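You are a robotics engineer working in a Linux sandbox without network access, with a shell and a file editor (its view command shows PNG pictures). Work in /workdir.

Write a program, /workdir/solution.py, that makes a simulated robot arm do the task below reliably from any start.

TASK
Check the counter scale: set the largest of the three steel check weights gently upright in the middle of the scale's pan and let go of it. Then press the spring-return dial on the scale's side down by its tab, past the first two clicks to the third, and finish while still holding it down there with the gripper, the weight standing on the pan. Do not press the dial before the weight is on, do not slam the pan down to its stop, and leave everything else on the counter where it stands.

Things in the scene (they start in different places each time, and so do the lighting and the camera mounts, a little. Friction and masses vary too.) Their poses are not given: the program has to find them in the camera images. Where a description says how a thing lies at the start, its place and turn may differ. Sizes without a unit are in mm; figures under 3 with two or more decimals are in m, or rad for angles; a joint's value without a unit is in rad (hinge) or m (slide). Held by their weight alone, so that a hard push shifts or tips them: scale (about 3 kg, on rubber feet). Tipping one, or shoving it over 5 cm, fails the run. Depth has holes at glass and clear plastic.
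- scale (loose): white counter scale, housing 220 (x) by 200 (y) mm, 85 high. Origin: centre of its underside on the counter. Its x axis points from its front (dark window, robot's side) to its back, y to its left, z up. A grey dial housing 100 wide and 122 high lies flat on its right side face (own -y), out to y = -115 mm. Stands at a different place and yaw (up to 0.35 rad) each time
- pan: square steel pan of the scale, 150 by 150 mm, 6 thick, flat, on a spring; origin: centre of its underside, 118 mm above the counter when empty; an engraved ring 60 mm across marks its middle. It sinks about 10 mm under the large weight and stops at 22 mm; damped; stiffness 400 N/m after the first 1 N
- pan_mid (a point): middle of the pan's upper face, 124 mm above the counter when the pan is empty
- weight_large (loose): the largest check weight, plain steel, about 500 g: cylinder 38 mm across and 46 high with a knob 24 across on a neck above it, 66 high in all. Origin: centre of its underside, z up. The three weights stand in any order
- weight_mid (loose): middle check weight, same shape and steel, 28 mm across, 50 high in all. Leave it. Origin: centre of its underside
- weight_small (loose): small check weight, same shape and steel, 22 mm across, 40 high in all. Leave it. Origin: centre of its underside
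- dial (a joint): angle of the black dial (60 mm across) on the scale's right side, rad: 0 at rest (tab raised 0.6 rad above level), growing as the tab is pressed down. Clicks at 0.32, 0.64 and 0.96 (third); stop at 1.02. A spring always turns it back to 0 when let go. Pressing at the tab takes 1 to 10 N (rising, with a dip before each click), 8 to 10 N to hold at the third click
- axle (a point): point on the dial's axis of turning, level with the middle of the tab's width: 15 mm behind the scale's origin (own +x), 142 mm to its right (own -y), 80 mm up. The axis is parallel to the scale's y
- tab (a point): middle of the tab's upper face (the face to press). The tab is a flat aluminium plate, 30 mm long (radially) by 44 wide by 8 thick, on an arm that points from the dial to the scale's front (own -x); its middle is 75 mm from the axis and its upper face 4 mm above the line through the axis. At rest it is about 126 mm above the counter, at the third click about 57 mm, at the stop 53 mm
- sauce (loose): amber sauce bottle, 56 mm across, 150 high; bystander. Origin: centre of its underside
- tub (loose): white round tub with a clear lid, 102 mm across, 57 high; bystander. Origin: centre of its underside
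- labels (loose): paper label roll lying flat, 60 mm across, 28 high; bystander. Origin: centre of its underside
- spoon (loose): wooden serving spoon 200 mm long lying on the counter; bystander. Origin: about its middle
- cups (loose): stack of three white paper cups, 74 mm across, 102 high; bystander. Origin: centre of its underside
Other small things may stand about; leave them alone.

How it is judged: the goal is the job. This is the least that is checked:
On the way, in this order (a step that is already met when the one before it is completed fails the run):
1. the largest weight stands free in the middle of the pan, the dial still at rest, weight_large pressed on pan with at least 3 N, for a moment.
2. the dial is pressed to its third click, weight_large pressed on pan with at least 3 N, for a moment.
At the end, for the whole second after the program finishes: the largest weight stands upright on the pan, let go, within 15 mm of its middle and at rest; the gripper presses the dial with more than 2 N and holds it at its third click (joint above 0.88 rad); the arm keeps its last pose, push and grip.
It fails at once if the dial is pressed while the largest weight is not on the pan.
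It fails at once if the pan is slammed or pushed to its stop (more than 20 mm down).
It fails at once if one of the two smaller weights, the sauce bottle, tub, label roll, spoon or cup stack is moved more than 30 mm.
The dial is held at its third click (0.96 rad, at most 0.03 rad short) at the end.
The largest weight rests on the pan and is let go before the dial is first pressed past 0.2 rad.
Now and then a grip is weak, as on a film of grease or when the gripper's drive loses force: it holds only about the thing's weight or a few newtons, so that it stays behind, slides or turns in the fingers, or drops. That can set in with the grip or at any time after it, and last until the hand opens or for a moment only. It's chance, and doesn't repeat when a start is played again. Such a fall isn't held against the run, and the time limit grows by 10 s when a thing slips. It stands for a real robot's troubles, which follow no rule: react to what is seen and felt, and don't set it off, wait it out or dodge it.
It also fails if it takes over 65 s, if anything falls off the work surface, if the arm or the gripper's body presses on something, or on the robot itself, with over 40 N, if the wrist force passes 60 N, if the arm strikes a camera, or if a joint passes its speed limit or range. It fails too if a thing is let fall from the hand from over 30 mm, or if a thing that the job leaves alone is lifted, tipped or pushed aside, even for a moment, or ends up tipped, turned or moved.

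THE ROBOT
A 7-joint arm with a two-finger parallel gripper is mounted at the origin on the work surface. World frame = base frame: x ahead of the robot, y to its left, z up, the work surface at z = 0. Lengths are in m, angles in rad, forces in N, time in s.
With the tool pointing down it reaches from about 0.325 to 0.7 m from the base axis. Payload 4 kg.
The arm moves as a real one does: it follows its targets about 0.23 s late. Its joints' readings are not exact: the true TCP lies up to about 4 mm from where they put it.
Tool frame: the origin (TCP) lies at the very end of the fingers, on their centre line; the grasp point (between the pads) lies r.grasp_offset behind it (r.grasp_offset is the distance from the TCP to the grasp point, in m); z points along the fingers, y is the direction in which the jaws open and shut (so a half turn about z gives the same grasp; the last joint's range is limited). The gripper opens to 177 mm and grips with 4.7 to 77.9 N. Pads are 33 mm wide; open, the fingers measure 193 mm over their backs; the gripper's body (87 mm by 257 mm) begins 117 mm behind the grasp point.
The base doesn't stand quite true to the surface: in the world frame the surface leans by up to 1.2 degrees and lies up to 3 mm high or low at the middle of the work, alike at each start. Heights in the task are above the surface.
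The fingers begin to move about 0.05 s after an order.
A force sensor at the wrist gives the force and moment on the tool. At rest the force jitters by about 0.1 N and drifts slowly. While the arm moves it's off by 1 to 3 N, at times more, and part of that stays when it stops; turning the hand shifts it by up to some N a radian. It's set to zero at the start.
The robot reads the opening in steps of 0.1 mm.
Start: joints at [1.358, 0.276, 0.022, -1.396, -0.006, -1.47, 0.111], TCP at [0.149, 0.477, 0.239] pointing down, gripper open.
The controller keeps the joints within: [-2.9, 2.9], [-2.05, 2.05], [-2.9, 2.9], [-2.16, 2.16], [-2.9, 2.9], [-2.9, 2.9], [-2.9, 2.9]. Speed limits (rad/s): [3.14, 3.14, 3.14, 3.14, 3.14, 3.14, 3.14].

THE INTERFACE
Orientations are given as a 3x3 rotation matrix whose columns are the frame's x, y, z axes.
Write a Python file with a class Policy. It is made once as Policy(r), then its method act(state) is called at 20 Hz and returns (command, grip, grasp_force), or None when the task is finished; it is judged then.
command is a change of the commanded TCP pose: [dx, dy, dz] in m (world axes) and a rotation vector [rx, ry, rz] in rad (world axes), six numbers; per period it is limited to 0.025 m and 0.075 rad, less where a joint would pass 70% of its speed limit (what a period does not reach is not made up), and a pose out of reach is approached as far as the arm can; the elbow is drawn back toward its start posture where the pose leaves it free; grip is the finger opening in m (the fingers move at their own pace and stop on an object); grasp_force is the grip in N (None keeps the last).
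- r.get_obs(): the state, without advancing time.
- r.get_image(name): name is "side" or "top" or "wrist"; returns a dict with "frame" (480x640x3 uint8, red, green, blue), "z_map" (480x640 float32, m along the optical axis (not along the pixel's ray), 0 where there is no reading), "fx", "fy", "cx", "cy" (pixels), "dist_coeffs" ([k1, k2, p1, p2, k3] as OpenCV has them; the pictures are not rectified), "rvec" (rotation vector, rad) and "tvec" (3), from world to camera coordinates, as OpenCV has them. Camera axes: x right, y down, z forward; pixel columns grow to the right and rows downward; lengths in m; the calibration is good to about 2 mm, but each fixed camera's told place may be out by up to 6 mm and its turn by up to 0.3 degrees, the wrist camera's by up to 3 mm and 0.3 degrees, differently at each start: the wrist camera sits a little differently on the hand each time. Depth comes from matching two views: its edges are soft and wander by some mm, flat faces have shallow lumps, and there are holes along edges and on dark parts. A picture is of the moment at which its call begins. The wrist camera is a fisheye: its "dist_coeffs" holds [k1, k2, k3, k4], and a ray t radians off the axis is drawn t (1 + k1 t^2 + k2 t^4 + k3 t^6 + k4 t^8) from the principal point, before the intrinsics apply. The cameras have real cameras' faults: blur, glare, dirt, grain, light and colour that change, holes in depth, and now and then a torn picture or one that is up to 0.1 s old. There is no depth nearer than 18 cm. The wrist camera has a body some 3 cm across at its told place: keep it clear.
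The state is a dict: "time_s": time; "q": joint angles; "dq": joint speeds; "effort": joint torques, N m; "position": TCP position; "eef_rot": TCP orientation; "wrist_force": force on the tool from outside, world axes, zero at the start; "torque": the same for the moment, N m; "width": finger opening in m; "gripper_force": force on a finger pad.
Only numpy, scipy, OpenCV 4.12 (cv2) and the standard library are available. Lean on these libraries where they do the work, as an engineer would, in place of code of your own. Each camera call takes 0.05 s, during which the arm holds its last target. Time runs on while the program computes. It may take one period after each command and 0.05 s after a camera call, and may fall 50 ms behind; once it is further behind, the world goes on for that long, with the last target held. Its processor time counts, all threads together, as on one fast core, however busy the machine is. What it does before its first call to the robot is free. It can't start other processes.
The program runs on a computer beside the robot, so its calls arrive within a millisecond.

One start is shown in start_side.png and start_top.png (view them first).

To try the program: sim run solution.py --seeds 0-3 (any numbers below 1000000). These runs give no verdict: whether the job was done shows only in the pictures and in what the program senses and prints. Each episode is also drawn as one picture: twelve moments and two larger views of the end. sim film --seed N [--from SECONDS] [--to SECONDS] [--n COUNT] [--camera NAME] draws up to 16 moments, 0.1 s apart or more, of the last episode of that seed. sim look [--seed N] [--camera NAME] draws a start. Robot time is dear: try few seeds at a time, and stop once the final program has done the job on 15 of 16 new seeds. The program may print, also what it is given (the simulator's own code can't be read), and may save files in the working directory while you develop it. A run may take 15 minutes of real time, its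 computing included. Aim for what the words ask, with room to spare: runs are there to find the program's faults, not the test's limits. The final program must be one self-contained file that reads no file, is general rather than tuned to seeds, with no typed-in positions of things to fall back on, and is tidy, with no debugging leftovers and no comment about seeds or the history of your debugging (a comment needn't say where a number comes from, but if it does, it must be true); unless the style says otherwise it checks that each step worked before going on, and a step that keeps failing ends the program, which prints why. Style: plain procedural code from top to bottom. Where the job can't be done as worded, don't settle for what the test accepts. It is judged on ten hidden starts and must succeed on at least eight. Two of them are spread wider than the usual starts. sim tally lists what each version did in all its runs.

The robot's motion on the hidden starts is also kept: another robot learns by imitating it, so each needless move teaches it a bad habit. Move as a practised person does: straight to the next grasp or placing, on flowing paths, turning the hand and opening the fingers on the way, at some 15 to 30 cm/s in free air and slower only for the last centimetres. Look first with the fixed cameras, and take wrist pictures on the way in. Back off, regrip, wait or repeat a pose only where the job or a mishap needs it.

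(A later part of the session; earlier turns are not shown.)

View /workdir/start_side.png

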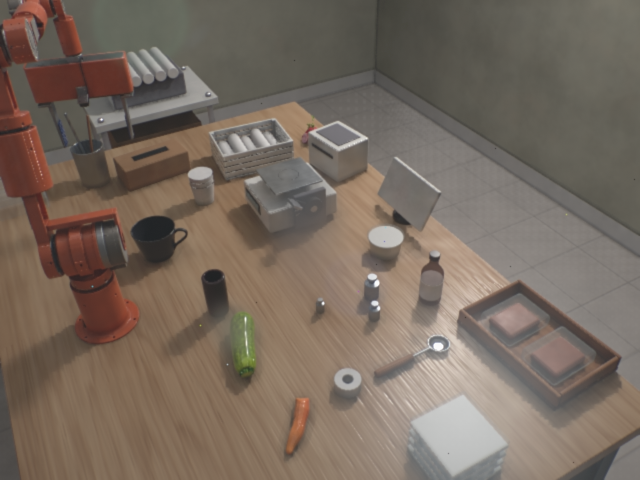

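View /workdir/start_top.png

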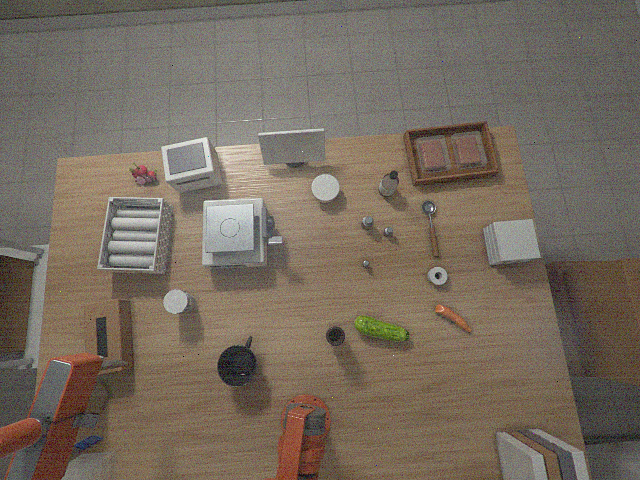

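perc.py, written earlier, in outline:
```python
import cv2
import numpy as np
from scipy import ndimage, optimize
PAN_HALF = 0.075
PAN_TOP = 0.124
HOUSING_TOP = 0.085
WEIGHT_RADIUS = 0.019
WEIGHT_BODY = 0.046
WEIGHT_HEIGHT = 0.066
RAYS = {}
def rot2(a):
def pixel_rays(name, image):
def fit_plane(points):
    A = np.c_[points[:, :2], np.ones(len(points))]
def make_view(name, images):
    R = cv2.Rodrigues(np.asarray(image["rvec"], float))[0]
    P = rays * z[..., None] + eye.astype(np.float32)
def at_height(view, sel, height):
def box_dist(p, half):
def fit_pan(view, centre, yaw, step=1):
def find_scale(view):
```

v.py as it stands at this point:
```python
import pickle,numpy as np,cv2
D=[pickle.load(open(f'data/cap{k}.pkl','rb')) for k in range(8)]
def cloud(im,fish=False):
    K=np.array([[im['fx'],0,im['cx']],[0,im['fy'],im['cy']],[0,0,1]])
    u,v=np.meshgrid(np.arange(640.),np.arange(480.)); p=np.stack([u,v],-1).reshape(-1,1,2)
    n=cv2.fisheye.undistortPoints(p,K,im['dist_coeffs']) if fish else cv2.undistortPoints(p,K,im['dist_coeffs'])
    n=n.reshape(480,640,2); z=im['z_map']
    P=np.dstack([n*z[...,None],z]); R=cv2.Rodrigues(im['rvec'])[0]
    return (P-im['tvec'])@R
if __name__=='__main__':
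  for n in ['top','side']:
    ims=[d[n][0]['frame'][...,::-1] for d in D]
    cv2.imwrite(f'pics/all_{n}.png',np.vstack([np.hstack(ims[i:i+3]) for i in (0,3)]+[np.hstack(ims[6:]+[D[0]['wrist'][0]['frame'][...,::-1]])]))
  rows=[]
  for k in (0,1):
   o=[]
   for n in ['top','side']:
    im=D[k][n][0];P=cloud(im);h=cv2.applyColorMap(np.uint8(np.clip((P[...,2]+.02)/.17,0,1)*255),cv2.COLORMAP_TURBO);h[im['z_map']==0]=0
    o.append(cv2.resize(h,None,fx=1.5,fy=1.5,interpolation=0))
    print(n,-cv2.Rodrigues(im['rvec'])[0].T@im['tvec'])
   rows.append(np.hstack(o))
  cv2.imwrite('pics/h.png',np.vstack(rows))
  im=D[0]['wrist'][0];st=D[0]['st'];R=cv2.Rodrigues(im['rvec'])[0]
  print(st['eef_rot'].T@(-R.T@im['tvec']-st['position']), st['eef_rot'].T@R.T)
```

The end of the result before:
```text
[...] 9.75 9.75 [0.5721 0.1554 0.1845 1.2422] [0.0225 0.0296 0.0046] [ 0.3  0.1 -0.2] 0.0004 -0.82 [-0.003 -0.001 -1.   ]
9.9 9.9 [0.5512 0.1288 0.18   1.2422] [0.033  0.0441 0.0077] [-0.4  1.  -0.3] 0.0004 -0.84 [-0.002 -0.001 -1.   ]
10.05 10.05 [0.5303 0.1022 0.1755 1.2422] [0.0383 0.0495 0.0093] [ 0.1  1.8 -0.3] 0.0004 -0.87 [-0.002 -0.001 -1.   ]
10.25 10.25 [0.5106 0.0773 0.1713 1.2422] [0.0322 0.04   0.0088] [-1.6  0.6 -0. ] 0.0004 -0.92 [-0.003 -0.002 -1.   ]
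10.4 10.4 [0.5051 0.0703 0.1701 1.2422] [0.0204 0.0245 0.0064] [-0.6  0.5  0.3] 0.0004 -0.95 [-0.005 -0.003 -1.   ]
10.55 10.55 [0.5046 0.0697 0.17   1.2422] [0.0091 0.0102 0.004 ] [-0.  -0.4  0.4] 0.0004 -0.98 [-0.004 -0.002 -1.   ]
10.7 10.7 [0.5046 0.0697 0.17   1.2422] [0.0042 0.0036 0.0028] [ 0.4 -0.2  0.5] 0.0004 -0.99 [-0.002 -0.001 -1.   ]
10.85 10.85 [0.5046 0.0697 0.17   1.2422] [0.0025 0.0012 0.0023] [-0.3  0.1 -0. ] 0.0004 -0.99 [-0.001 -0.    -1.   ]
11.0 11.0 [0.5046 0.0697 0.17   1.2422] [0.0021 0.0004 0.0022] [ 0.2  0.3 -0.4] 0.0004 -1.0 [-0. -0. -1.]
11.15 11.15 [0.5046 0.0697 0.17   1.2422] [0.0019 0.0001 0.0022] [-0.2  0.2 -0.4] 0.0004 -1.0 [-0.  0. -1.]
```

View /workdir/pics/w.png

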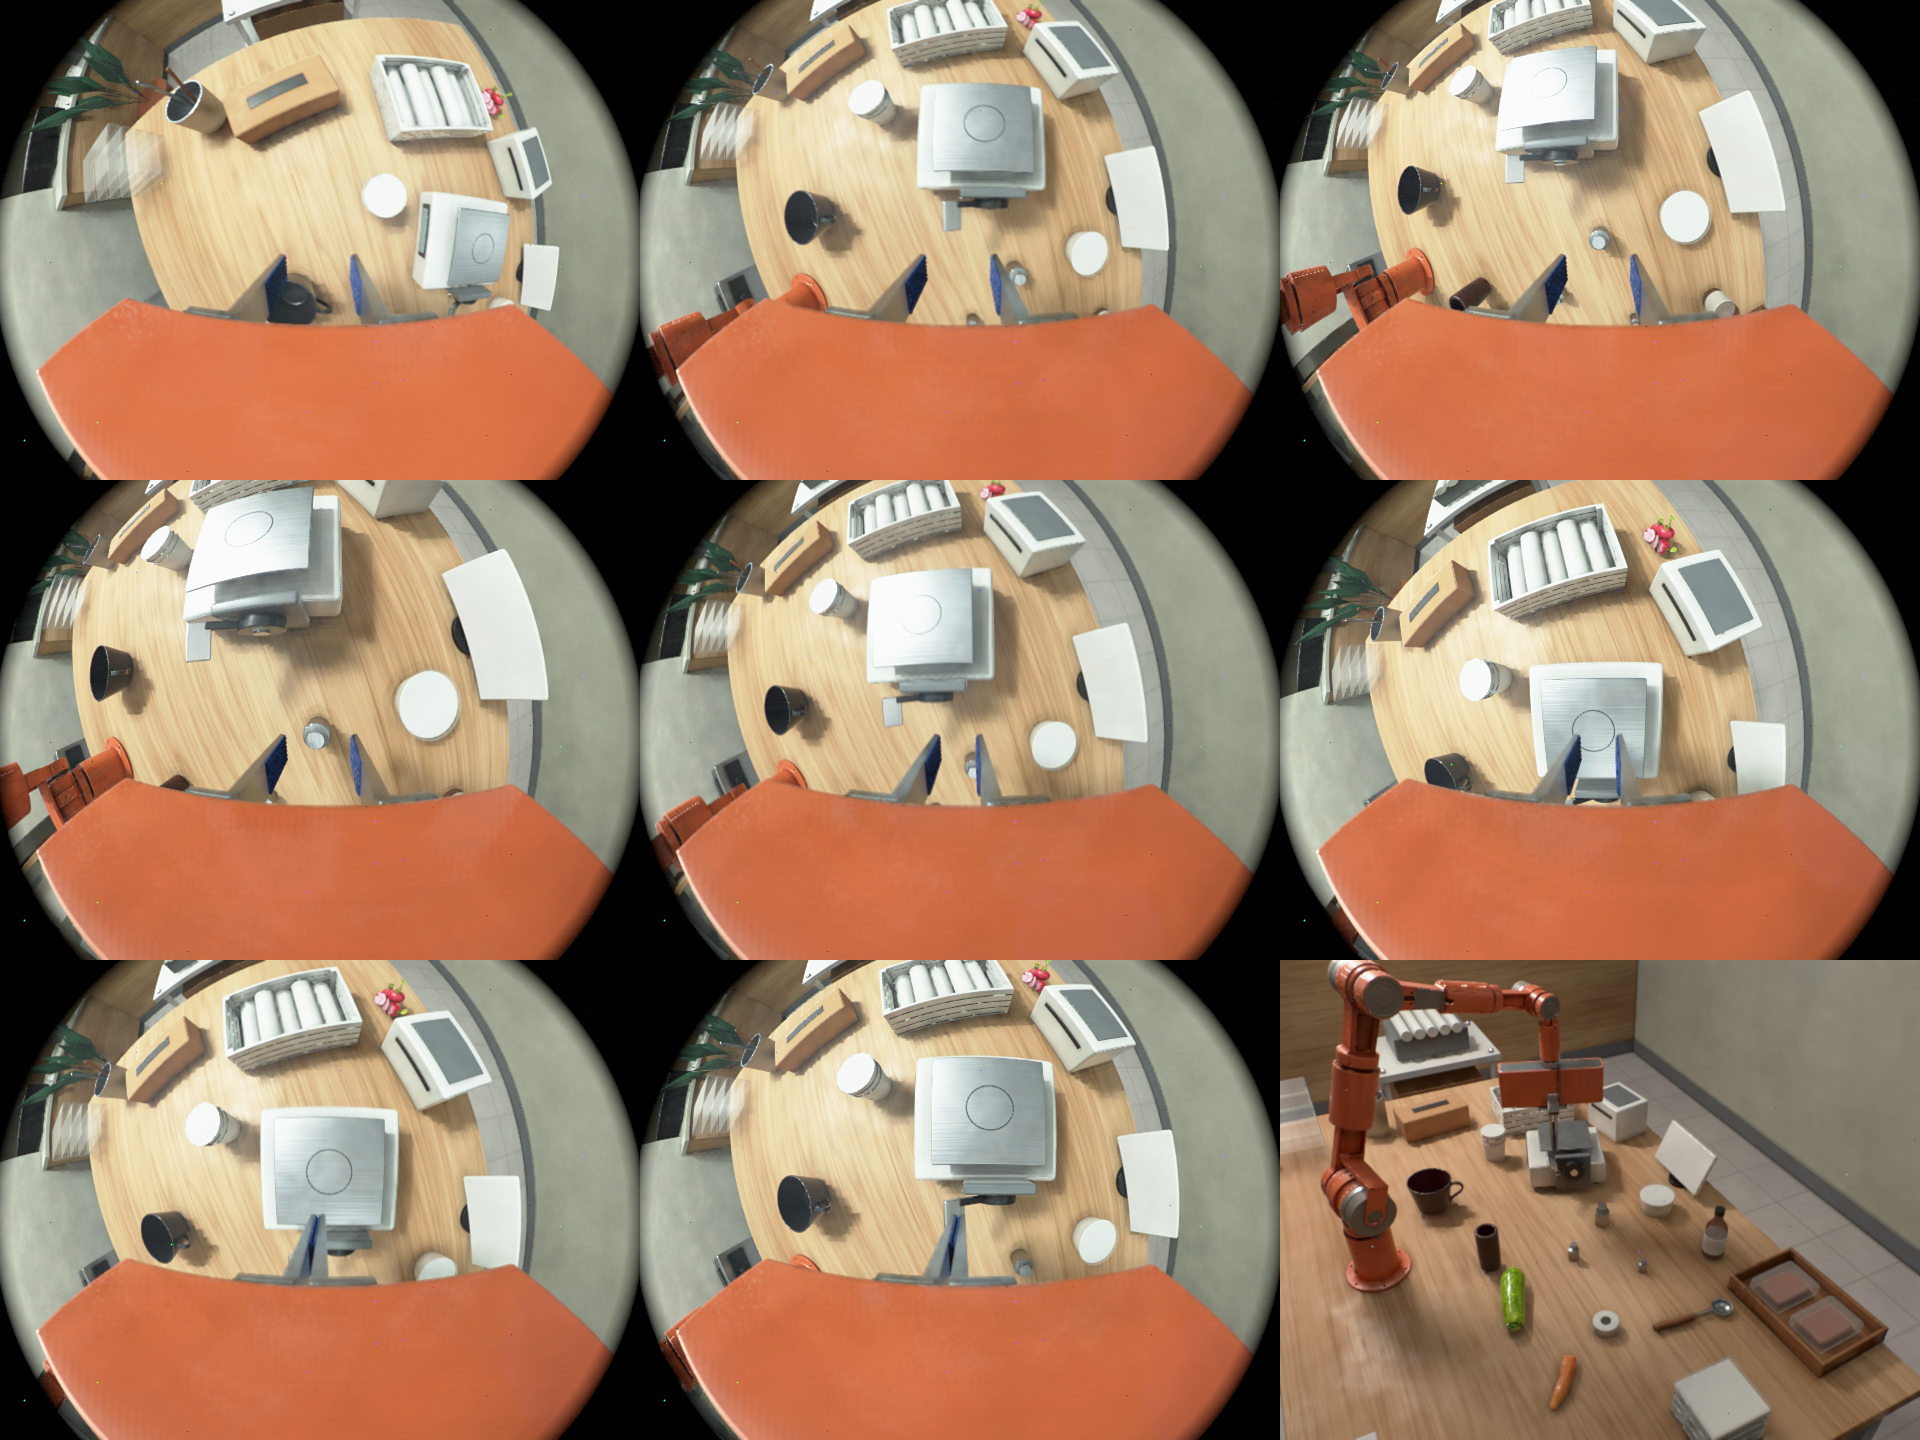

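```bash
cd /workdir; cat > t3.py <<'E'
import pickle,glob,time
from perc import *
np.set_printoptions(suppress=True,linewidth=200)
for f in sorted(glob.glob('data/fly*')):
  d=pickle.load(open(f,'rb'));print(d['pan'],d['w']);O=[]
  for i,(o,im) in enumerate(d['ims']):
    t=time.time();v=make_view('wrist',[im]);t1=time.time();s=fit_pan(v,d['pan'][:2],d['pan'][2],2);t2=time.time()
    R=cv2.Rodrigues(im['rvec'])[0];rel=o['eef_rot'].T@(v['eye']-o['position'])
    h=v['h'];m=(np.linalg.norm(v['xy']-d['w'],axis=2)<.035)
    mk=m&(h>.056);mb=m&(h>.035)
    x=s[0] if s else d['pan']
    q=(v['xy']-x[:2])@rot2(x[2]);mt=(h>.105)&(h<.145)&(q[...,1]<-.125)&(q[...,1]>-.18)&(q[...,0]<-.03)&(q[...,0]>-.11)
    pm=(abs(q)<.05).all(2);hm=(abs(h-.085)<.004)&(abs(q[...,1])<.09)&(abs(q[...,0])<.14)
    print(i,round(o['time_s'],2),rel.round(4),'z',round(v['plane']@[.55,0,1],4),v['plane'][:2].round(4),'pan',s and (s[0].round(4),round(s[1],2)),np.nanmedian(h[pm]).round(4),'w',v['xy'][mk].mean(0).round(4),mk.sum(),v['xy'][mb].mean(0).round(4),'tab',q[mt].mean(0).round(4),h[mt].mean().round(4),np.percentile(q[hm][:,0],[1,99]).round(3) if hm.any() else 0)
    if i in(4,6,8,12):
        c=cv2.applyColorMap(np.uint8(np.clip((np.nan_to_num(h)+.01)/.16,0,1)*255),cv2.COLORMAP_TURBO);c[np.isnan(h)]=0;O.append(cv2.resize(c[:330,160:480],None,fx=1.5,fy=1.5,interpolation=0))
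  cv2.imwrite('pics/w%s.png'%f[-7:-4],np.hstack(O))
  T=np.array([a[0] for a in d['log']]);C=np.array([a[1][:3] for a in d['log']]);Tm=np.array([a[2]['time_s'] for a in d['log']]);M=np.array([a[2]['position'] for a in d['log']])
  tt=np.arange(0,T[-1],.005);ci=C[np.clip(np.searchsorted(T,tt,'right')-1,0,None)]
  from scipy.signal import lfilter
  def sim(x):
    y=ci-ci[0]
    for tau in x[:2]: a=np.exp(-.005/abs(tau));y=lfilter([1-a],[1,-a],y,axis=0)
    return (np.array([np.interp(Tm-x[2],tt,y[:,k]) for k in range(3)]).T+ci[0]+x[3:]-M).ravel()
  r=optimize.least_squares(sim,[.1,.05,.05,0,0,0]);print(r.x,r.fun.std())
import glob
cv2.imwrite('pics/w.png',np.vstack([cv2.imread(f) for f in sorted(glob.glob('pics/w???.png'))]))
E
python3 t3.py 2>/dev/null
```

View /workdir/pics/w.png

```text
[ 0.59777582  0.18795966 -0.32858971] [ 0.578 -0.087]
0 1.35 [ 0.079   0.0157 -0.2258] z 0.0016 [-0.0102 -0.012 ] pan (array([ 0.5845,  0.1904, -0.3277]), np.float64(0.12)) 0.1239 w [nan nan] 0 [nan nan] tab [nan nan] nan [-0.103  0.096]
1 1.75 [ 0.0947 -0.0073 -0.2273] z 0.0014 [-0.0109 -0.0113] pan (array([ 0.5844,  0.1895, -0.337 ]), np.float64(0.13)) 0.124 w [nan nan] 0 [nan nan] tab [nan nan] nan [-0.105  0.095]
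2 2.15 [ 0.0872  0.0037 -0.2264] z 0.0016 [-0.0113 -0.0081] pan (array([ 0.5853,  0.1891, -0.3285]), np.float64(0.14)) 0.124 w [nan nan] 0 [ 0.5765 -0.0736] tab [-0.0475 -0.1427] 0.1277 [-0.106  0.095]
3 2.55 [ 0.079   0.0157 -0.2258] z 0.0028 [-0.0108 -0.0057] pan (array([ 0.586 ,  0.1886, -0.3342]), np.float64(0.14)) 0.124 w [ 0.5706 -0.0879] 105 [ 0.5701 -0.0837] tab [-0.0454 -0.1432] 0.1263 [-0.106  0.106]
4 2.95 [ 0.0859  0.0055 -0.2265] z 0.0038 [-0.0105 -0.0053] pan (array([ 0.5865,  0.1886, -0.3318]), np.float64(0.14)) 0.124 w [ 0.5747 -0.0812] 59 [ 0.5738 -0.0796] tab [-0.0452 -0.1436] 0.1258 [-0.106  0.106]
5 3.35 [ 0.0795  0.0146 -0.226 ] z 0.0043 [-0.0098 -0.0051] pan (array([ 0.5868,  0.1883, -0.3323]), np.float64(0.14)) 0.1239 w [ 0.5757 -0.0886] 174 [ 0.5749 -0.0862] tab [-0.0441 -0.1456] 0.1245 [-0.106  0.107]
6 4.05 [ 0.0792  0.016  -0.2257] z 0.0044 [-0.0103 -0.0055] pan (array([ 0.5865,  0.1882, -0.3335]), np.float64(0.14)) 0.124 w [ 0.5565 -0.0808] 437 [ 0.5613 -0.0817] tab [-0.0443 -0.1424] 0.1252 [-0.104  0.107]
7 4.9 [ 0.079   0.0157 -0.2258] z 0.0042 [-0.0103 -0.0057] pan (array([ 0.5871,  0.1878, -0.3305]), np.float64(0.16)) 0.124 w [ 0.5563 -0.0807] 384 [ 0.5636 -0.0818] tab [-0.0441 -0.1447] 0.1246 [-0.101  0.107]
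8 5.9 [ 0.079   0.0157 -0.2258] z 0.0042 [-0.0101 -0.0061] pan None nan w [ 0.5604 -0.0827] 475 [ 0.5666 -0.083 ] tab [-0.0478 -0.1453] 0.1209 [-0.103  0.097]
9 7.85 [ 0.079   0.0157 -0.2258] z 0.004 [-0.0105 -0.007 ] pan (array([ 0.5872,  0.1886, -0.3371]), np.float64(0.14)) 0.1241 w [nan nan] 0 [nan nan] tab [-0.0425 -0.1417] 0.1244 [-0.106  0.106]
10 8.25 [ 0.079   0.0157 -0.2258] z 0.004 [-0.0106 -0.0079] pan (array([ 0.5873,  0.188 , -0.3285]), np.float64(0.14)) 0.1241 w [nan nan] 0 [nan nan] tab [nan nan] nan [-0.106  0.106]
11 9.25 [ 0.079   0.0157 -0.2258] z 0.004 [-0.0108 -0.0081] pan (array([ 0.5876,  0.1879, -0.331 ]), np.float64(0.14)) 0.1243 w [nan nan] 0 [nan nan] tab [nan nan] nan [-0.105  0.106]
12 10.15 [ 0.0858  0.018  -0.2267] z 0.0036 [-0.0112 -0.0083] pan (array([ 0.5874,  0.1885, -0.3268]), np.float64(0.14)) 0.1242 w [nan nan] 0 [nan nan] tab [nan nan] nan [-0.106  0.106]
13 11.25 [ 0.079   0.0157 -0.2258] z 0.0031 [-0.011  -0.0077] pan (array([ 0.5867,  0.1887, -0.3325]), np.float64(0.14)) 0.124 w [ 0.5734 -0.0822] 40 [ 0.5715 -0.0804] tab [-0.0445 -0.1314] 0.1263 [-0.106  0.106]
[0.09027047 0.07660255 0.08830057 0.00196084 0.00010499 0.0024828 ] 0.0011694372681478975
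[0.6518074  0.11039472 0.32680039] [ 0.539 -0.19 ]
0 1.35 [ 0.079   0.0157 -0.2258] z 0.0016 [-0.0078 -0.0138] pan None nan w [nan nan] 0 [nan nan] tab [nan nan] nan [-0.111  0.029]
1 1.75 [ 0.079   0.0157 -0.2258] z 0.0006 [-0.0082 -0.0117] pan (array([0.6462, 0.1034, 0.3175]), np.float64(0.09)) 0.1246 w [nan nan] 0 [nan nan] tab [nan nan] nan [-0.105  0.103]
2 2.15 [ 0.079   0.0157 -0.2258] z 0.0006 [-0.0084 -0.009 ] pan (array([0.6476, 0.1021, 0.3196]), np.float64(0.13)) 0.1245 w [nan nan] 0 [nan nan] tab [nan nan] nan [-0.107  0.096]
3 2.55 [ 0.1046  0.0091 -0.2271] z 0.0015 [-0.0074 -0.0069] pan (array([0.6477, 0.1018, 0.3206]), np.float64(0.13)) 0.1245 w [nan nan] 0 [nan nan] tab [-0.0479 -0.1433] 0.1289 [-0.106  0.087]
4 2.95 [ 0.079   0.0157 -0.2258] z 0.0027 [-0.0058 -0.0067] pan (array([0.6483, 0.1011, 0.3184]), np.float64(0.13)) 0.1245 w [ 0.5297 -0.197 ] 6 [ 0.5285 -0.1926] tab [-0.0472 -0.1429] 0.1284 [-0.106  0.097]
5 3.35 [ 0.0817  0.0147 -0.2262] z 0.0029 [-0.0056 -0.0068] pan (array([0.6484, 0.1005, 0.3227]), np.float64(0.13)) 0.1245 w [ 0.5405 -0.1989] 136 [ 0.5396 -0.1958] tab [-0.048  -0.1432] 0.1284 [-0.106  0.098]
6 4.05 [ 0.079   0.0157 -0.2258] z 0.003 [-0.0058 -0.0069] pan (array([0.6487, 0.1005, 0.3242]), np.float64(0.12)) 0.1244 w [ 0.5402 -0.1992] 148 [ 0.5398 -0.1959] tab [-0.048  -0.1429] 0.1284 [-0.107  0.098]
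7 4.9 [ 0.079   0.0157 -0.2258] z 0.0029 [-0.006 -0.007] pan (array([0.649 , 0.0999, 0.3183]), np.float64(0.14)) 0.1244 w [ 0.5402 -0.1993] 194 [ 0.54   -0.1955] tab [-0.0483 -0.1433] 0.1291 [-0.106  0.096]
8 5.9 [ 0.079   0.0157 -0.2262] z 0.0029 [-0.0061 -0.0071] pan (array([0.6479, 0.099 , 0.3283]), np.float64(0.1)) nan w [ 0.5405 -0.1982] 262 [ 0.54   -0.1945] tab [-0.0485 -0.1452] 0.1285 [-0.105  0.096]
9 7.85 [ 0.079   0.0157 -0.2258] z 0.0027 [-0.0069 -0.0084] pan (array([0.6494, 0.1009, 0.3198]), np.float64(0.14)) 0.1245 w [nan nan] 0 [nan nan] tab [-0.047  -0.1429] 0.1277 [-0.107  0.105]
10 8.25 [ 0.079   0.0157 -0.2258] z 0.0031 [-0.0075 -0.0097] pan (array([0.6503, 0.1003, 0.3269]), np.float64(0.13)) 0.1245 w [nan nan] 0 [nan nan] tab [nan nan] nan [-0.107  0.106]
11 9.25 [ 0.079   0.0157 -0.2258] z 0.0035 [-0.0074 -0.0108] pan (array([0.6509, 0.1006, 0.3249]), np.float64(0.14)) 0.1246 w [nan nan] 0 [nan nan] tab [nan nan] nan [-0.106  0.106]
12 10.15 [ 0.0928  0.0205 -0.2275] z 0.0033 [-0.0071 -0.01  ] pan (array([0.6506, 0.1004, 0.3212]), np.float64(0.14)) 0.1245 w [nan nan] 0 [nan nan] tab [nan nan] nan [-0.107  0.106]
13 11.25 [ 0.0789  0.0157 -0.2258] z 0.0033 [-0.0071 -0.0093] pan (array([0.65  , 0.1004, 0.324 ]), np.float64(0.14)) 0.1245 w [nan nan] 0 [nan nan] tab [-0.0402 -0.138 ] 0.1244 [-0.107  0.106]
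[0.03147362 0.11153896 0.11232892 0.00209182 0.00012174 0.00265254] 0.001332135184999203
```

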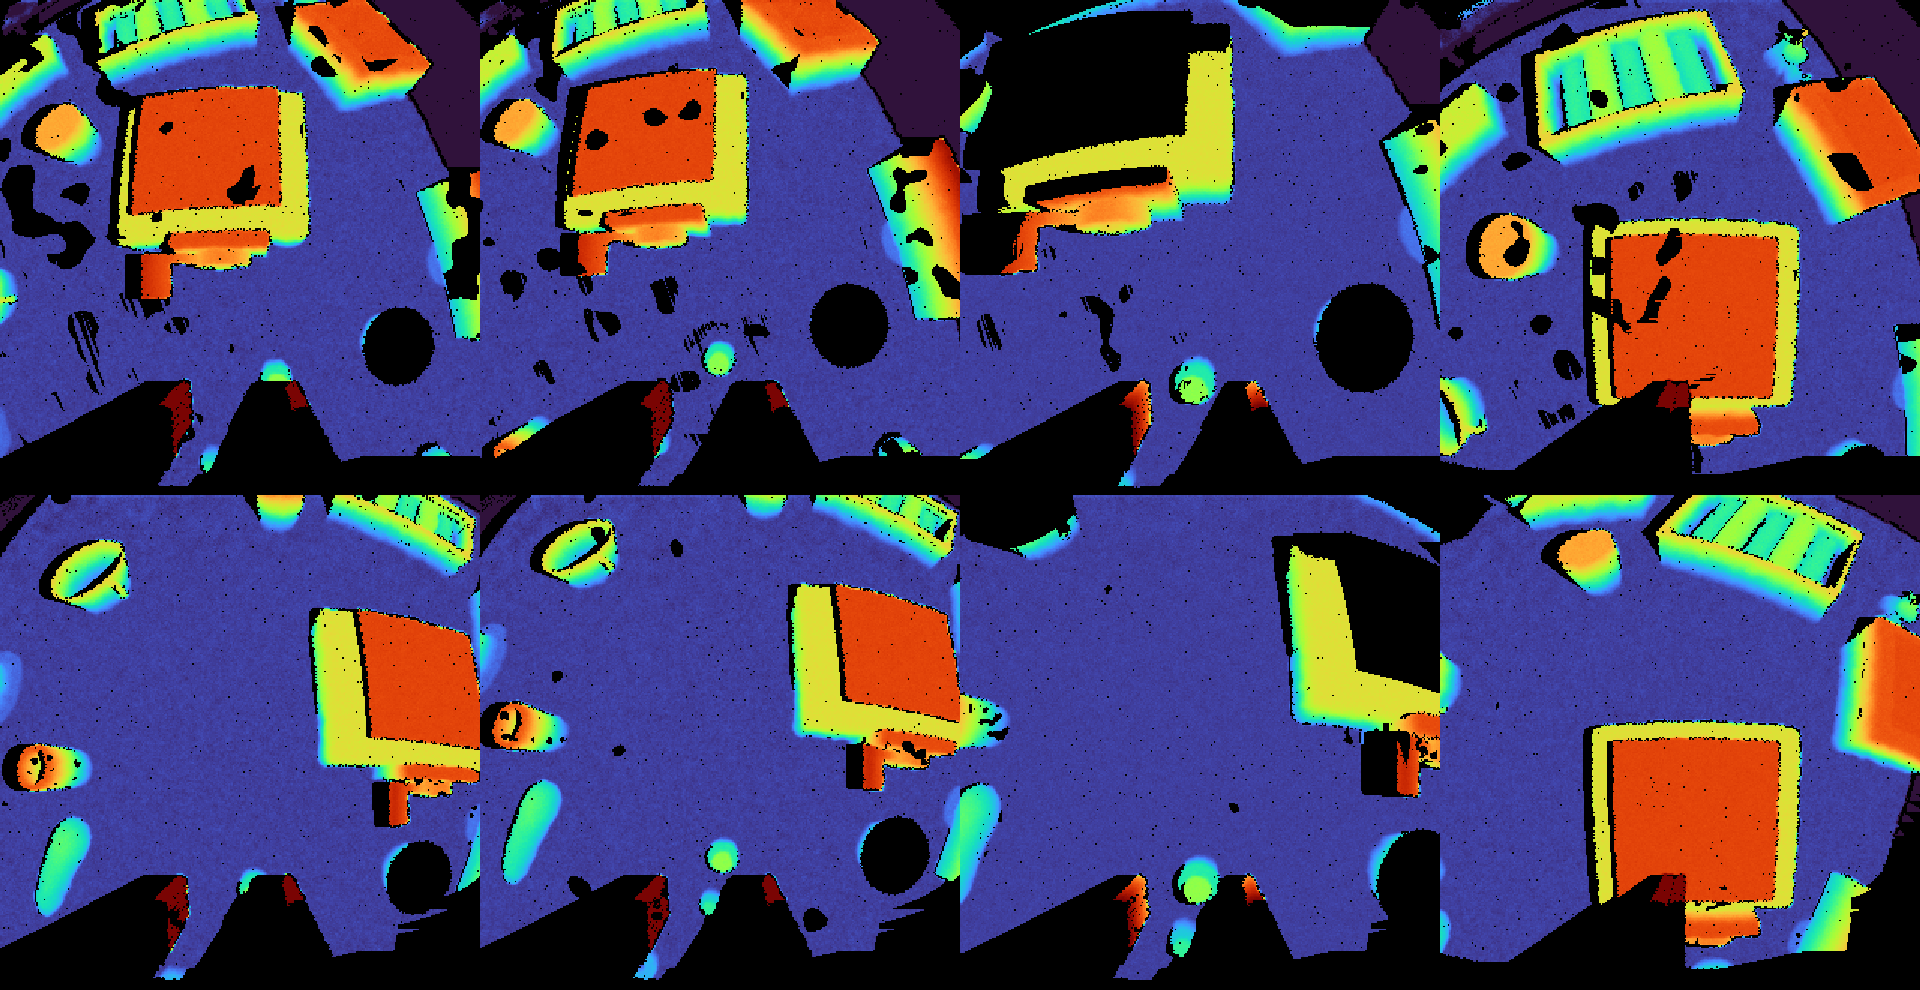

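```bash
cd /workdir; cat > solution.py <<'E'
"""Set the largest check weight on the scale's pan, then hold the dial at its third click."""
import cv2
import numpy as np
from scipy import ndimage, optimize
from scipy.spatial.transform import Rotation

PERIOD = 0.05
PAN_HALF = 0.075
PAN_TOP = 0.124
PAN_SINK = 0.010
HOUSING_TOP = 0.085
AXLE = np.array([0.015, -0.142, 0.080])
TAB_RADIUS = 0.075
TAB_FACE = 0.004
TAB_REST = 0.6
BODY_RADIUS = 0.019
BODY_TOP = 0.046
KNOB_RADIUS = 0.012
KNOB_TOP = 0.066

OPENING = 0.070
GRIP_FORCE = 45.0
GRIP_HEIGHT = 0.014
TRAVEL_HEIGHT = 0.185
FAST = 0.28
ACCEL = 0.7
METRIC = np.array([1, 1, 1, 0.25, 0.25])

RAYS = {}


def rot2(angle):
    return np.array([[np.cos(angle), -np.sin(angle)], [np.sin(angle), np.cos(angle)]])


def box_distance(points, half):
    return np.max(abs(points) - half, axis=-1)


def pixel_rays(name, image):
    if name not in RAYS:
        K = np.array([[image["fx"], 0, image["cx"]], [0, image["fy"], image["cy"]], [0, 0, 1]])
        grid = np.dstack(np.meshgrid(np.arange(160) * 4 + 1.5, np.arange(120) * 4 + 1.5))
        undistort = cv2.fisheye.undistortPoints if name == "wrist" else cv2.undistortPoints
        xy = undistort(grid.reshape(-1, 1, 2), K, np.asarray(image["dist_coeffs"], float))
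        xy = cv2.resize(np.clip(xy, -9, 9).reshape(120, 160, 2), (640, 480))
        RAYS[name] = np.dstack([xy, np.ones((480, 640))]).astype(np.float32)
    return RAYS[name]


def look(r, name, frames=1):
    images = [r.get_image(name) for _ in range(frames)]
    depths = np.array([image["z_map"] for image in images])
    depth = (depths.sum(0) / np.maximum((depths > 0).sum(0), 1)).astype(np.float32)
    R = cv2.Rodrigues(np.asarray(images[0]["rvec"], float))[0]
    eye = -R.T @ images[0]["tvec"]
    rays = cv2.transform(pixel_rays(name, images[0]), R.T)
    depth[depth == 0] = np.nan
    x, y, z = (rays[..., i] * depth + np.float32(eye[i]) for i in range(3))
    xs, ys, zs = (a[::6, ::6].ravel() for a in (x, y, z))
    counter = (abs(zs) < 0.025) & (xs > 0.2) & (xs < 0.75) & (abs(ys) < 0.5)
    A, zs = np.c_[xs, ys, np.ones(len(xs))][counter], zs[counter]
    keep = np.ones(len(zs), bool)
    for tolerance in (0.012, 0.007, 0.004, 0.004):
        plane = np.linalg.lstsq(A[keep], zs[keep], rcond=None)[0]
        keep = abs(zs - A @ plane) < tolerance
    a, b, c = plane.astype(np.float32)
    return {"eye": eye, "rays": rays, "x": x, "y": y, "h": z - a * x - b * y - c, "plane": plane}


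def at_height(view, pixels, height):
    rays, eye, plane = view["rays"][pixels], view["eye"], view["plane"]
    normal = np.array([-plane[0], -plane[1], 1.0])
    reach = (height + plane[2] - eye @ normal) / (rays @ normal)
    return eye[:2] + rays[:, :2] * reach[:, None]


def pixels_near(view, xy, radius, top, most=8000):
    rows, cols = np.nonzero((abs(view["x"] - np.float32(xy[0])) < radius) & (abs(view["y"] - np.float32(xy[1])) < radius) & (view["h"] < top))
    step = len(rows) // most + 1
    return rows[::step], cols[::step]


def fit_pan(view, guess):
    pixels = pixels_near(view, guess, 0.2, PAN_TOP + 0.015, 20000)
    points = at_height(view, pixels, PAN_TOP)
    raised = np.clip((view["h"][pixels] - HOUSING_TOP) / (PAN_TOP - HOUSING_TOP), 0, 1)
    pose = np.array(guess, float)
    for band, blur in ((0.020, 0.008), (0.009, 0.004)):
        local = (points - pose[:2]) @ rot2(pose[2])
        rim = abs(box_distance(local, PAN_HALF)) < band
        if rim.sum() < 200:
            return None
        p, target = points[rim], raised[rim]
        fit = optimize.least_squares(
            lambda q: 0.5 - 0.5 * np.tanh(box_distance((p - q[:2]) @ rot2(q[2]), PAN_HALF) / blur) - target,
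            pose, method="lm", xtol=1e-4, max_nfev=40)
        pose = fit.x
    sides = np.sum(np.c_[local[rim], -local[rim]] > PAN_HALF - band, axis=0)
    if np.sqrt(np.mean(fit.fun ** 2)) > 0.28 or np.sort(sides)[1] < 40:
        return None
    return pose


def find_scale(view):
    mask = np.uint8(abs(view["h"] - PAN_TOP) < 0.012)
    mask = cv2.morphologyEx(cv2.medianBlur(mask, 3), cv2.MORPH_OPEN, np.ones((7, 7), np.uint8))
    count, labels, stats, _ = cv2.connectedComponentsWithStats(mask)
    level = abs(view["h"] - HOUSING_TOP) < 0.008
    housing = np.c_[view["x"][level], view["y"][level]]
    found = []
    for i in np.flatnonzero(stats[1:, cv2.CC_STAT_AREA] > 500) + 1:
        centre, size, angle = cv2.minAreaRect(np.float32(at_height(view, labels == i, PAN_TOP)))
        yaw = (np.radians(angle) + np.pi / 4) % (np.pi / 2) - np.pi / 4
        gap = box_distance((housing - centre) @ rot2(yaw), PAN_HALF)
        if abs(np.array(size) - 2 * PAN_HALF).max() < 0.035:
            found.append((np.sum((gap > 0.005) & (gap < 0.04)), [*centre, yaw]))
    return fit_pan(view, max(found)[1]) if found else None


def fit_weight(view, guess, base=0.0):
    pixels = pixels_near(view, guess, 0.06, base + KNOB_TOP + 0.012, 4000)
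    h = view["h"][pixels] - base
    xy = np.array(guess[:2], float)
    body, knob = at_height(view, pixels, base + BODY_TOP - 0.010), at_height(view, pixels, base + KNOB_TOP - 0.003)
    top = (h > BODY_TOP + 0.010) & (np.linalg.norm(knob - xy, axis=1) < 0.03)
    if top.sum() < 8:
        return None
    xy = np.median(knob[top], axis=0)
    near = np.linalg.norm(body - xy, axis=1) < BODY_RADIUS + 0.008
    h, body, knob = h[near], body[near], knob[near]

    def misfit(centre):
        in_body = 0.5 - 0.5 * np.tanh((np.linalg.norm(body - centre, axis=1) - BODY_RADIUS) / 0.003)
        in_knob = 0.5 - 0.5 * np.tanh((np.linalg.norm(knob - centre, axis=1) - KNOB_RADIUS) / 0.003)
        return np.r_[np.maximum(in_body, in_knob) - (h > BODY_TOP - 0.012), in_knob - (h > BODY_TOP + 0.010)]

    fit = optimize.least_squares(misfit, xy, method="lm", xtol=1e-4, max_nfev=30)
    return fit.x, np.sqrt(np.mean(fit.fun ** 2)), int(top.sum())


def find_weight(view):
    h = view["h"]
    count, labels, stats, _ = cv2.connectedComponentsWithStats(np.uint8(h > 0.036))
    tall = np.c_[view["x"][h > 0.09], view["y"][h > 0.09]]
    found = []
    for i, window in enumerate(ndimage.find_objects(labels), 1):
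        blob = labels[window] == i
        if not 25 < blob.sum() < 500:
            continue
        points = np.c_[view["x"][window][blob], view["y"][window][blob]]
        centre, height = np.median(points, axis=0), np.percentile(h[window][blob], 92)
        spread = np.percentile(np.linalg.norm(points - centre, axis=1), 85)
        if 0.28 < np.hypot(*centre) < 0.78 and abs(height - KNOB_TOP) < 0.011 and spread < 0.03:
            fit = fit_weight(view, centre)
            if fit and np.sum(np.linalg.norm(tall - centre, axis=1) < 0.035) < 4:
                found.append((fit[1], list(fit[0])))
    return np.array(min(found)[1]) if found else None


def obstacle_points(view):
    solid = view["h"] > 0.012
    holes = cv2.morphologyEx(np.uint8(np.isnan(view["h"])), cv2.MORPH_OPEN, np.ones((11, 11), np.uint8)) > 0
    holes = at_height(view, holes, 0.06)
    return np.r_[np.c_[view["x"][solid], view["y"][solid], view["h"][solid]], np.c_[holes, np.full(len(holes), 0.06)]]


def choose_yaw(obstacles, xy, preferred):
    offset = obstacles[:, :2] - xy
    distance = np.linalg.norm(offset, axis=1)
    low = offset[(distance > BODY_RADIUS + 0.010) & (distance < 0.1)]
    high = offset[(obstacles[:, 2] > GRIP_HEIGHT + 0.105) & (distance < 0.2)]
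    yaws = np.arctan2(xy[1], xy[0]) + np.arange(-0.9, 2.4, 0.1)
    scores = []
    for yaw in yaws:
        fingers = box_distance(low @ rot2(yaw), [0.017, OPENING / 2 + 0.015])
        body = box_distance(high @ rot2(yaw), [0.044, 0.129])
        scores.append(min(np.sort(np.r_[fingers, body, 1, 1, 1])[2], 0.022) - 0.003 * abs(yaw - preferred))
    return yaws[np.argmax(scores)]


def hand_rotation(pose):
    return Rotation.from_euler("ZYX", [pose[3], pose[4], np.pi])


def tick(arm):
    step = arm["velocity"] * PERIOD
    before = arm["pose"]
    arm["pose"] = before + step
    turn = (hand_rotation(arm["pose"]) * hand_rotation(before).inv()).as_rotvec()
    arm["trail"] = arm["trail"][-7:] + [arm["pose"][:3].copy()]
    arm["state"] = yield np.r_[step[:3], turn], arm["grip"], GRIP_FORCE
    if arm["free"] and np.linalg.norm(np.ptp(arm["trail"], axis=0)) < 0.02:
        error = 0.15 * (arm["state"]["position"] - np.mean(arm["trail"][:7], axis=0))
        arm["pose"][:3] += error
        arm["trail"] = [p + error for p in arm["trail"]]


def steer(arm, goal, speed, arrive=0.0):
    gap = (goal - arm["pose"]) * METRIC
    distance = max(np.linalg.norm(gap), 1e-9)
    wanted = gap / distance * min(speed, np.sqrt(arrive ** 2 + 1.2 * ACCEL * distance), max(arrive, 0.6 * distance / PERIOD))
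    change = wanted - arm["velocity"] * METRIC
    arm["velocity"] = arm["velocity"] + change * min(1, ACCEL * PERIOD / max(np.linalg.norm(change), 1e-9)) / METRIC
    yield from tick(arm)


def remaining(arm, goal):
    return np.linalg.norm((goal - arm["pose"]) * METRIC)


def move(arm, goal, speed, blend=0.001, arrive=0.0):
    while remaining(arm, goal) > blend:
        yield from steer(arm, goal, speed, arrive)


def hold(arm, seconds):
    goal = arm["pose"].copy()
    for _ in range(round(seconds / PERIOD)):
        yield from steer(arm, goal, 0.05)


def above(scene, xy, height, yaw, pitch=0.0):
    return np.array([xy[0], xy[1], scene["plane"] @ [xy[0], xy[1], 1] + height, yaw, pitch])


def on_scale(scene, x, y, height):
    scale = scene["scale"]
    lean = -scene["plane"][:2] * height
    return above(scene, scale[:2] + lean + rot2(scale[2]) @ [x, y], height, scale[2] + np.pi / 2)


def tab_pose(scene, dial):
    a = TAB_REST - dial
    x = AXLE[0] - TAB_RADIUS * np.cos(a) + TAB_FACE * np.sin(a)
    z = AXLE[2] + TAB_RADIUS * np.sin(a) + TAB_FACE * np.cos(a)
    return on_scale(scene, x, AXLE[1] - 0.002, z + 0.005 * abs(np.tan(a)))


def glance_at_scale(r, scene):
    view = look(r, "wrist")
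    pose = fit_pan(view, scene["scale"])
    print("pan", pose, view["plane"])
    if pose is not None and np.linalg.norm(pose[:2] - scene["scale"][:2]) < 0.025:
        scene["scale"], scene["plane"] = pose, view["plane"]


def job(r):
    top = look(r, "top", 2)
    scale, weight = find_scale(top), find_weight(top)
    scene = {"plane": top["plane"], "scale": scale}
    yaw = choose_yaw(obstacle_points(top), weight, scale[2] + np.pi / 2)
    state = r.get_obs()
    print(scale, weight, yaw, state["time_s"])
    angles = Rotation.from_matrix(state["eef_rot"]).as_euler("ZYX")
    arm = {"state": state, "pose": np.r_[state["position"], angles[0], 0], "velocity": np.zeros(5),
           "grip": OPENING, "trail": [state["position"]] * 8, "free": True}

    goal = above(scene, weight, TRAVEL_HEIGHT, yaw)
    while arm["state"]["position"][1] > scale[1] - 0.03 and remaining(arm, goal) > 0.08:
        yield from steer(arm, goal, FAST)
    glance_at_scale(r, scene)
    weight = weight + scene["scale"][:2] - scale[:2]
    yield from move(arm, above(scene, weight, TRAVEL_HEIGHT, yaw), FAST, 0.05, 0.1)
    for height in (0.115, 0.085):
        yield from move(arm, above(scene, weight, height - 0.015, yaw), 0.15, 0.015, 0.12)
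        view = look(r, "wrist")
        fit = fit_weight(view, weight)
        print("weight", weight, fit, arm["state"]["position"])
        if fit:
            weight, scene["plane"] = fit[0], view["plane"]
    yield from move(arm, above(scene, weight, 0.06, yaw), 0.15, 0.012, 0.1)
    goal = above(scene, weight, GRIP_HEIGHT, yaw)
    yield from move(arm, goal, 0.12)
    while arm["state"]["position"][2] > goal[2] + 0.008:
        yield from steer(arm, goal, 0.05)
    arm["grip"] = 0.0
    yield from hold(arm, 0.5)
    print("grip", arm["state"]["width"], arm["state"]["gripper_force"], arm["state"]["position"] - goal[:3])
    yield from move(arm, above(scene, weight, TRAVEL_HEIGHT, yaw), 0.22, 0.04, 0.15)
    yield from move(arm, on_scale(scene, 0, 0, TRAVEL_HEIGHT), 0.25, 0.09)
    glance_at_scale(r, scene)
    yield from move(arm, on_scale(scene, 0, 0, TRAVEL_HEIGHT), 0.25, 0.02)
    goal = on_scale(scene, 0, 0, PAN_TOP - PAN_SINK + GRIP_HEIGHT)
    yield from move(arm, goal, 0.05)
    yield from hold(arm, 0.4)
    arm["grip"] = OPENING
    yield from hold(arm, 0.25)
    yield from move(arm, on_scale(scene, 0, -0.06, 0.175), 0.2, 0.015, 0.15)
    yield from move(arm, on_scale(scene, -0.045, -0.144, 0.165), 0.2, 0.05, 0.1)
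    arm["grip"] = 0.0
    yield from move(arm, on_scale(scene, -0.045, -0.144, 0.165), 0.2, 0.02, 0.1)
    yield from move(arm, tab_pose(scene, 0) + [0, 0, 0.012, 0, 0], 0.1, 0.01, 0.04)
    view = look(r, "wrist")
    print("placed", fit_weight(view, scene["scale"], PAN_TOP - PAN_SINK), scene["scale"])
    arm["free"] = False
    yield from move(arm, tab_pose(scene, 0), 0.03, 0.003, 0.03)
    f0 = arm["state"]["wrist_force"][2]
    arm["scene"] = scene
    for dial in np.arange(0, 1.15, 0.015):
        arm["velocity"] = (tab_pose(scene, dial) - arm["pose"]) / PERIOD
        yield from tick(arm)
        if arm["state"]["wrist_force"][2] - f0 > 15:
            break
    arm["velocity"] *= 0
    yield from hold(arm, 0.6)
    r.scene = scene


class Policy:
    def __init__(self, r):
        self.steps = job(r)
        self.started = False

    def act(self, state):
        try:
            command = self.steps.send(state if self.started else None)
        except StopIteration:
            return None
        self.started = True
        return command
E
cat > dev.py <<'E'
import pickle,time,traceback,os
import numpy as np
np.set_printoptions(precision=4,suppress=True,linewidth=200)
G={}
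exec(compile(open('/workdir/solution.py').read(),'solution.py','exec'),G)
if os.path.exists('/workdir/patch.py'): exec(open('/workdir/patch.py').read(),G)
class W:
    def __init__(s,r): s.r=r; s.ims=[]; s.grasp_offset=r.grasp_offset
    def get_obs(s): return s.r.get_obs()
    def get_image(s,n):
        o=s.r.get_obs(); im=s.r.get_image(n); s.ims.append((n,o,im)); return im
class Policy:
    def __init__(s,r):
        s.w=W(r); s.p=G['Policy'](s.w); s.log=[]
        old=G['on_scale']
        def spy(scene,*a):
            s.scene=scene; return old(scene,*a)
        G['on_scale']=spy; s.scene={}
    def act(s,st):
        try: c=s.p.act(st)
        except Exception: print(traceback.format_exc()); c=None
        s.log.append((st,c))
        if c is None:
            tag='%.4f'%abs(s.w.ims[0][2]['tvec'][0])
            print('log',tag)
            pickle.dump(dict(log=s.log,ims=s.w.ims,scene=s.scene),open('/workdir/data/run%s.pkl'%tag,'wb'))
        return c
E
cat > t4.py <<'E'
from v import D
from solution import *
import time
np.set_printoptions(precision=4,suppress=True)
class R:
    def __init__(s,d): s.d=d;s.i=0
    def get_image(s,n): s.i+=1; return s.d[n][s.i%3]
for k,d in enumerate(D):
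  for n in('top','side'):
    t=time.process_time();v=look(R(d),n,2);s=find_scale(v);w=find_weight(v)
    print(k,n,s,w,w is not None and fit_weight(v,w)[1:],n=='top' and choose_yaw(obstacle_points(v),w,s[2]+np.pi/2),round(time.process_time()-t,3))
E
OMP_NUM_THREADS=1 python3 t4.py
```

```text
0 top [ 0.5156  0.026  -0.2851] [ 0.643  -0.2328] (np.float64(0.2327547879865234), 29) -0.24743553205703517 0.231
0 side [ 0.5136  0.0268 -0.2902] [ 0.639  -0.2278] (np.float64(0.19581108251174661), 28) False 0.184
1 top [0.6143 0.0617 0.0512] [ 0.5042 -0.3197] (np.float64(0.19763691256183555), 38) 1.634865470254826 0.104
1 side [ 0.616   0.0628 -0.0019] [ 0.5063 -0.3172] (np.float64(0.20648827817647197), 31) False 0.091
2 top [0.6519 0.1102 0.3271] [ 0.5427 -0.1906] (np.float64(0.2619497363011398), 24) 1.8621686714273291 0.105
2 side [0.6529 0.0915 0.3136] [ 0.5452 -0.2039] (np.float64(0.23181962883583973), 31) False 0.093
3 top [ 0.5978  0.188  -0.3281] [ 0.581  -0.0877] (np.float64(0.187543373735963), 44) 0.25009361411275793 0.098
3 side [ 0.5874  0.1849 -0.3317] [ 0.5784 -0.082 ] (np.float64(0.1796586420249047), 20) False 0.083
4 top [ 0.6179  0.1082 -0.1381] [ 0.5418 -0.1087] (np.float64(0.20595744412566439), 35) 1.4019602978545338 0.106
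4 side [ 0.6124  0.098  -0.1474] [ 0.5358 -0.1095] (np.float64(0.2761780742793512), 36) False 0.105
5 top [ 0.6806  0.0316 -0.2932] [ 0.4366 -0.2836] (np.float64(0.2066033146231513), 40) 1.3240053197445647 0.084
5 side [ 0.6768  0.0286 -0.2766] [ 0.4353 -0.2814] (np.float64(0.17988408402230444), 40) False 0.084
6 top [ 0.476   0.1697 -0.0857] [ 0.541  -0.1487] (np.float64(0.20597547647416087), 36) 1.5317975339822387 0.099
6 side [ 0.4817  0.1705 -0.1182] [ 0.551  -0.1405] (np.float64(0.2044500991239822), 14) False 0.11
7 top [ 0.4965  0.1514 -0.1826] [ 0.4243 -0.312 ] (np.float64(0.20550212008635826), 44) 1.366039394306814 0.099
7 side [ 0.49    0.1556 -0.2052] [ 0.4189 -0.3033] (np.float64(0.2093255927985403), 31) False 0.077
```

```bash
cd /workdir; sim run dev.py --seeds 0-3
cat > plot.py <<'E'
import pickle,sys,numpy as np
np.set_printoptions(precision=4,suppress=True,linewidth=200)
from solution import rot2
d=pickle.load(open('data/run%s.pkl'%sys.argv[1],'rb'));a,b=float(sys.argv[2]),float(sys.argv[3]);k=int(sys.argv[4]) if len(sys.argv)>4 else 1
sc=d['scene']
for st,c in d['log'][::k]:
    if a<=st['time_s']<=b:
        p=st['position'];q=(p[:2]-sc['scale'][:2])@rot2(sc['scale'][2]);h=p[2]-sc['plane']@[p[0],p[1],1]
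        f=st['wrist_force'];fl=np.r_[f[:2]@rot2(sc['scale'][2]),f[2]]
        print('%.2f  %6.1f %6.1f %6.1f  F %5.1f %5.1f %5.1f  w %.1f g %.1f  v %s'%(st['time_s'],*q*1e3,h*1e3,*fl,st['width']*1e3,st['gripper_force'],c and (c[0][:3]*2000).round(0)))
E
```

```text
seed 0: ran (16.55 s)
  peaks (forces smoothed over 0.04 s; joint_speed as a share of its limit): {'wrist_N': 29.45, 'joint_speed': 0.23}
  printed:
    [ 0.5977  0.188  -0.3321] [ 0.5823 -0.0882] 1.249600738449663 0.1
    pan [ 0.5851  0.1892 -0.3265] [-0.0114 -0.0089  0.008 ]
    weight [ 0.5697 -0.087 ] (array([ 0.5713, -0.0898]), np.float64(0.16515714674409504), 189) [ 0.5707 -0.0846  0.1499]
    weight [ 0.5713 -0.0898] (array([ 0.5717, -0.0902]), np.float64(0.16316816467172277), 117) [ 0.5725 -0.0872  0.1172]
    grip 0.037100999999999995 45.000698952935636 [ 0.0011 -0.0004  0.0021]
    pan [ 0.5872  0.1886 -0.331 ] [-0.0109 -0.0072  0.0099]
    placed (array([0.5878, 0.1907]), np.float64(0.1489005027548474), 192) [ 0.5872  0.1886 -0.331 ]
    log 0.0740
seed 1: ran (17.0 s)
  peaks (forces smoothed over 0.04 s; joint_speed as a share of its limit): {'wrist_N': 25.08, 'joint_speed': 0.32}
  printed:
    [0.6516 0.1105 0.3245] [ 0.5417 -0.1905] 1.8618323999682822 0.1
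    pan [0.6473 0.1021 0.3236] [-0.0083 -0.0092  0.0053]
    weight [ 0.5373 -0.1989] (array([ 0.54  , -0.2001]), np.float64(0.16206648937151424), 189) [ 0.5381 -0.1957  0.151 ]
    weight [ 0.54   -0.2001] (array([ 0.5401, -0.2005]), np.float64(0.1662286913157932), 120) [ 0.5401 -0.1987  0.1182]
    grip 0.037100999999999995 44.9636741337963 [ 0.0025 -0.0006  0.0021]
    pan [0.6496 0.101  0.3194] [-0.0068 -0.0091  0.0066]
    placed (array([0.6468, 0.1038]), np.float64(0.15814346714399127), 203) [0.6496 0.101  0.3194]
    log 0.0501
seed 2: ran (17.95 s)
  peaks (forces smoothed over 0.04 s; joint_speed as a share of its limit): {'wrist_N': 40.19, 'joint_speed': 0.22}
  printed:
    [ 0.5156  0.0257 -0.2832] [ 0.6427 -0.2324] -0.04703359218965236 0.1
    pan [ 0.5045  0.0264 -0.2838] [-0.0055 -0.008   0.0043]
    weight [ 0.6315 -0.2317] (array([ 0.6328, -0.2291]), np.float64(0.15965530850216478), 200) [ 0.6318 -0.2288  0.1511]
    weight [ 0.6328 -0.2291] (array([ 0.633 , -0.2295]), np.float64(0.16609135742892595), 126) [ 0.6339 -0.2309  0.1181]
    grip 0.037100999999999995 44.99903590962276 [ 0.0016 -0.0006  0.0007]
    pan [ 0.5056  0.0253 -0.2813] [-0.0051 -0.0092  0.0046]
    placed (array([0.5065, 0.0273]), np.float64(0.1629413416682233), 202) [ 0.5056  0.0253 -0.2813]
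    log 0.0288
seed 3: ran (17.65 s)
  peaks (forces smoothed over 0.04 s; joint_speed as a share of its limit): {'wrist_N': 30.9, 'joint_speed': 0.35}
  printed:
    [0.6146 0.0621 0.0583] [ 0.5033 -0.3185] 1.7358937912562786 0.1
    pan [0.6071 0.0667 0.0632] [-0.0098 -0.0085  0.005 ]
    weight [ 0.4959 -0.3138] (array([ 0.4996, -0.3144]), np.float64(0.16220171859928176), 196) [ 0.4974 -0.3123  0.1506]
    weight [ 0.4996 -0.3144] (array([ 0.4998, -0.3146]), np.float64(0.16979205090127833), 122) [ 0.4991 -0.3144  0.1178]
    grip 0.037100999999999995 44.994871113449335 [ 0.0013 -0.0005  0.0017]
    pan [0.6083 0.0663 0.062 ] [-0.0079 -0.0089  0.0067]
    placed (array([0.6084, 0.0702]), np.float64(0.1604599341722049), 199) [0.6083 0.0663 0.062 ]
    log 0.0741
seed 0 drawn, picture: /workdir/pics/film_14_0.png
seed 1 drawn, picture: /workdir/pics/film_14_1.png
seed 2 drawn, picture: /workdir/pics/film_14_2.png
seed 3 drawn, picture: /workdir/pics/film_14_3.png
4 run
```

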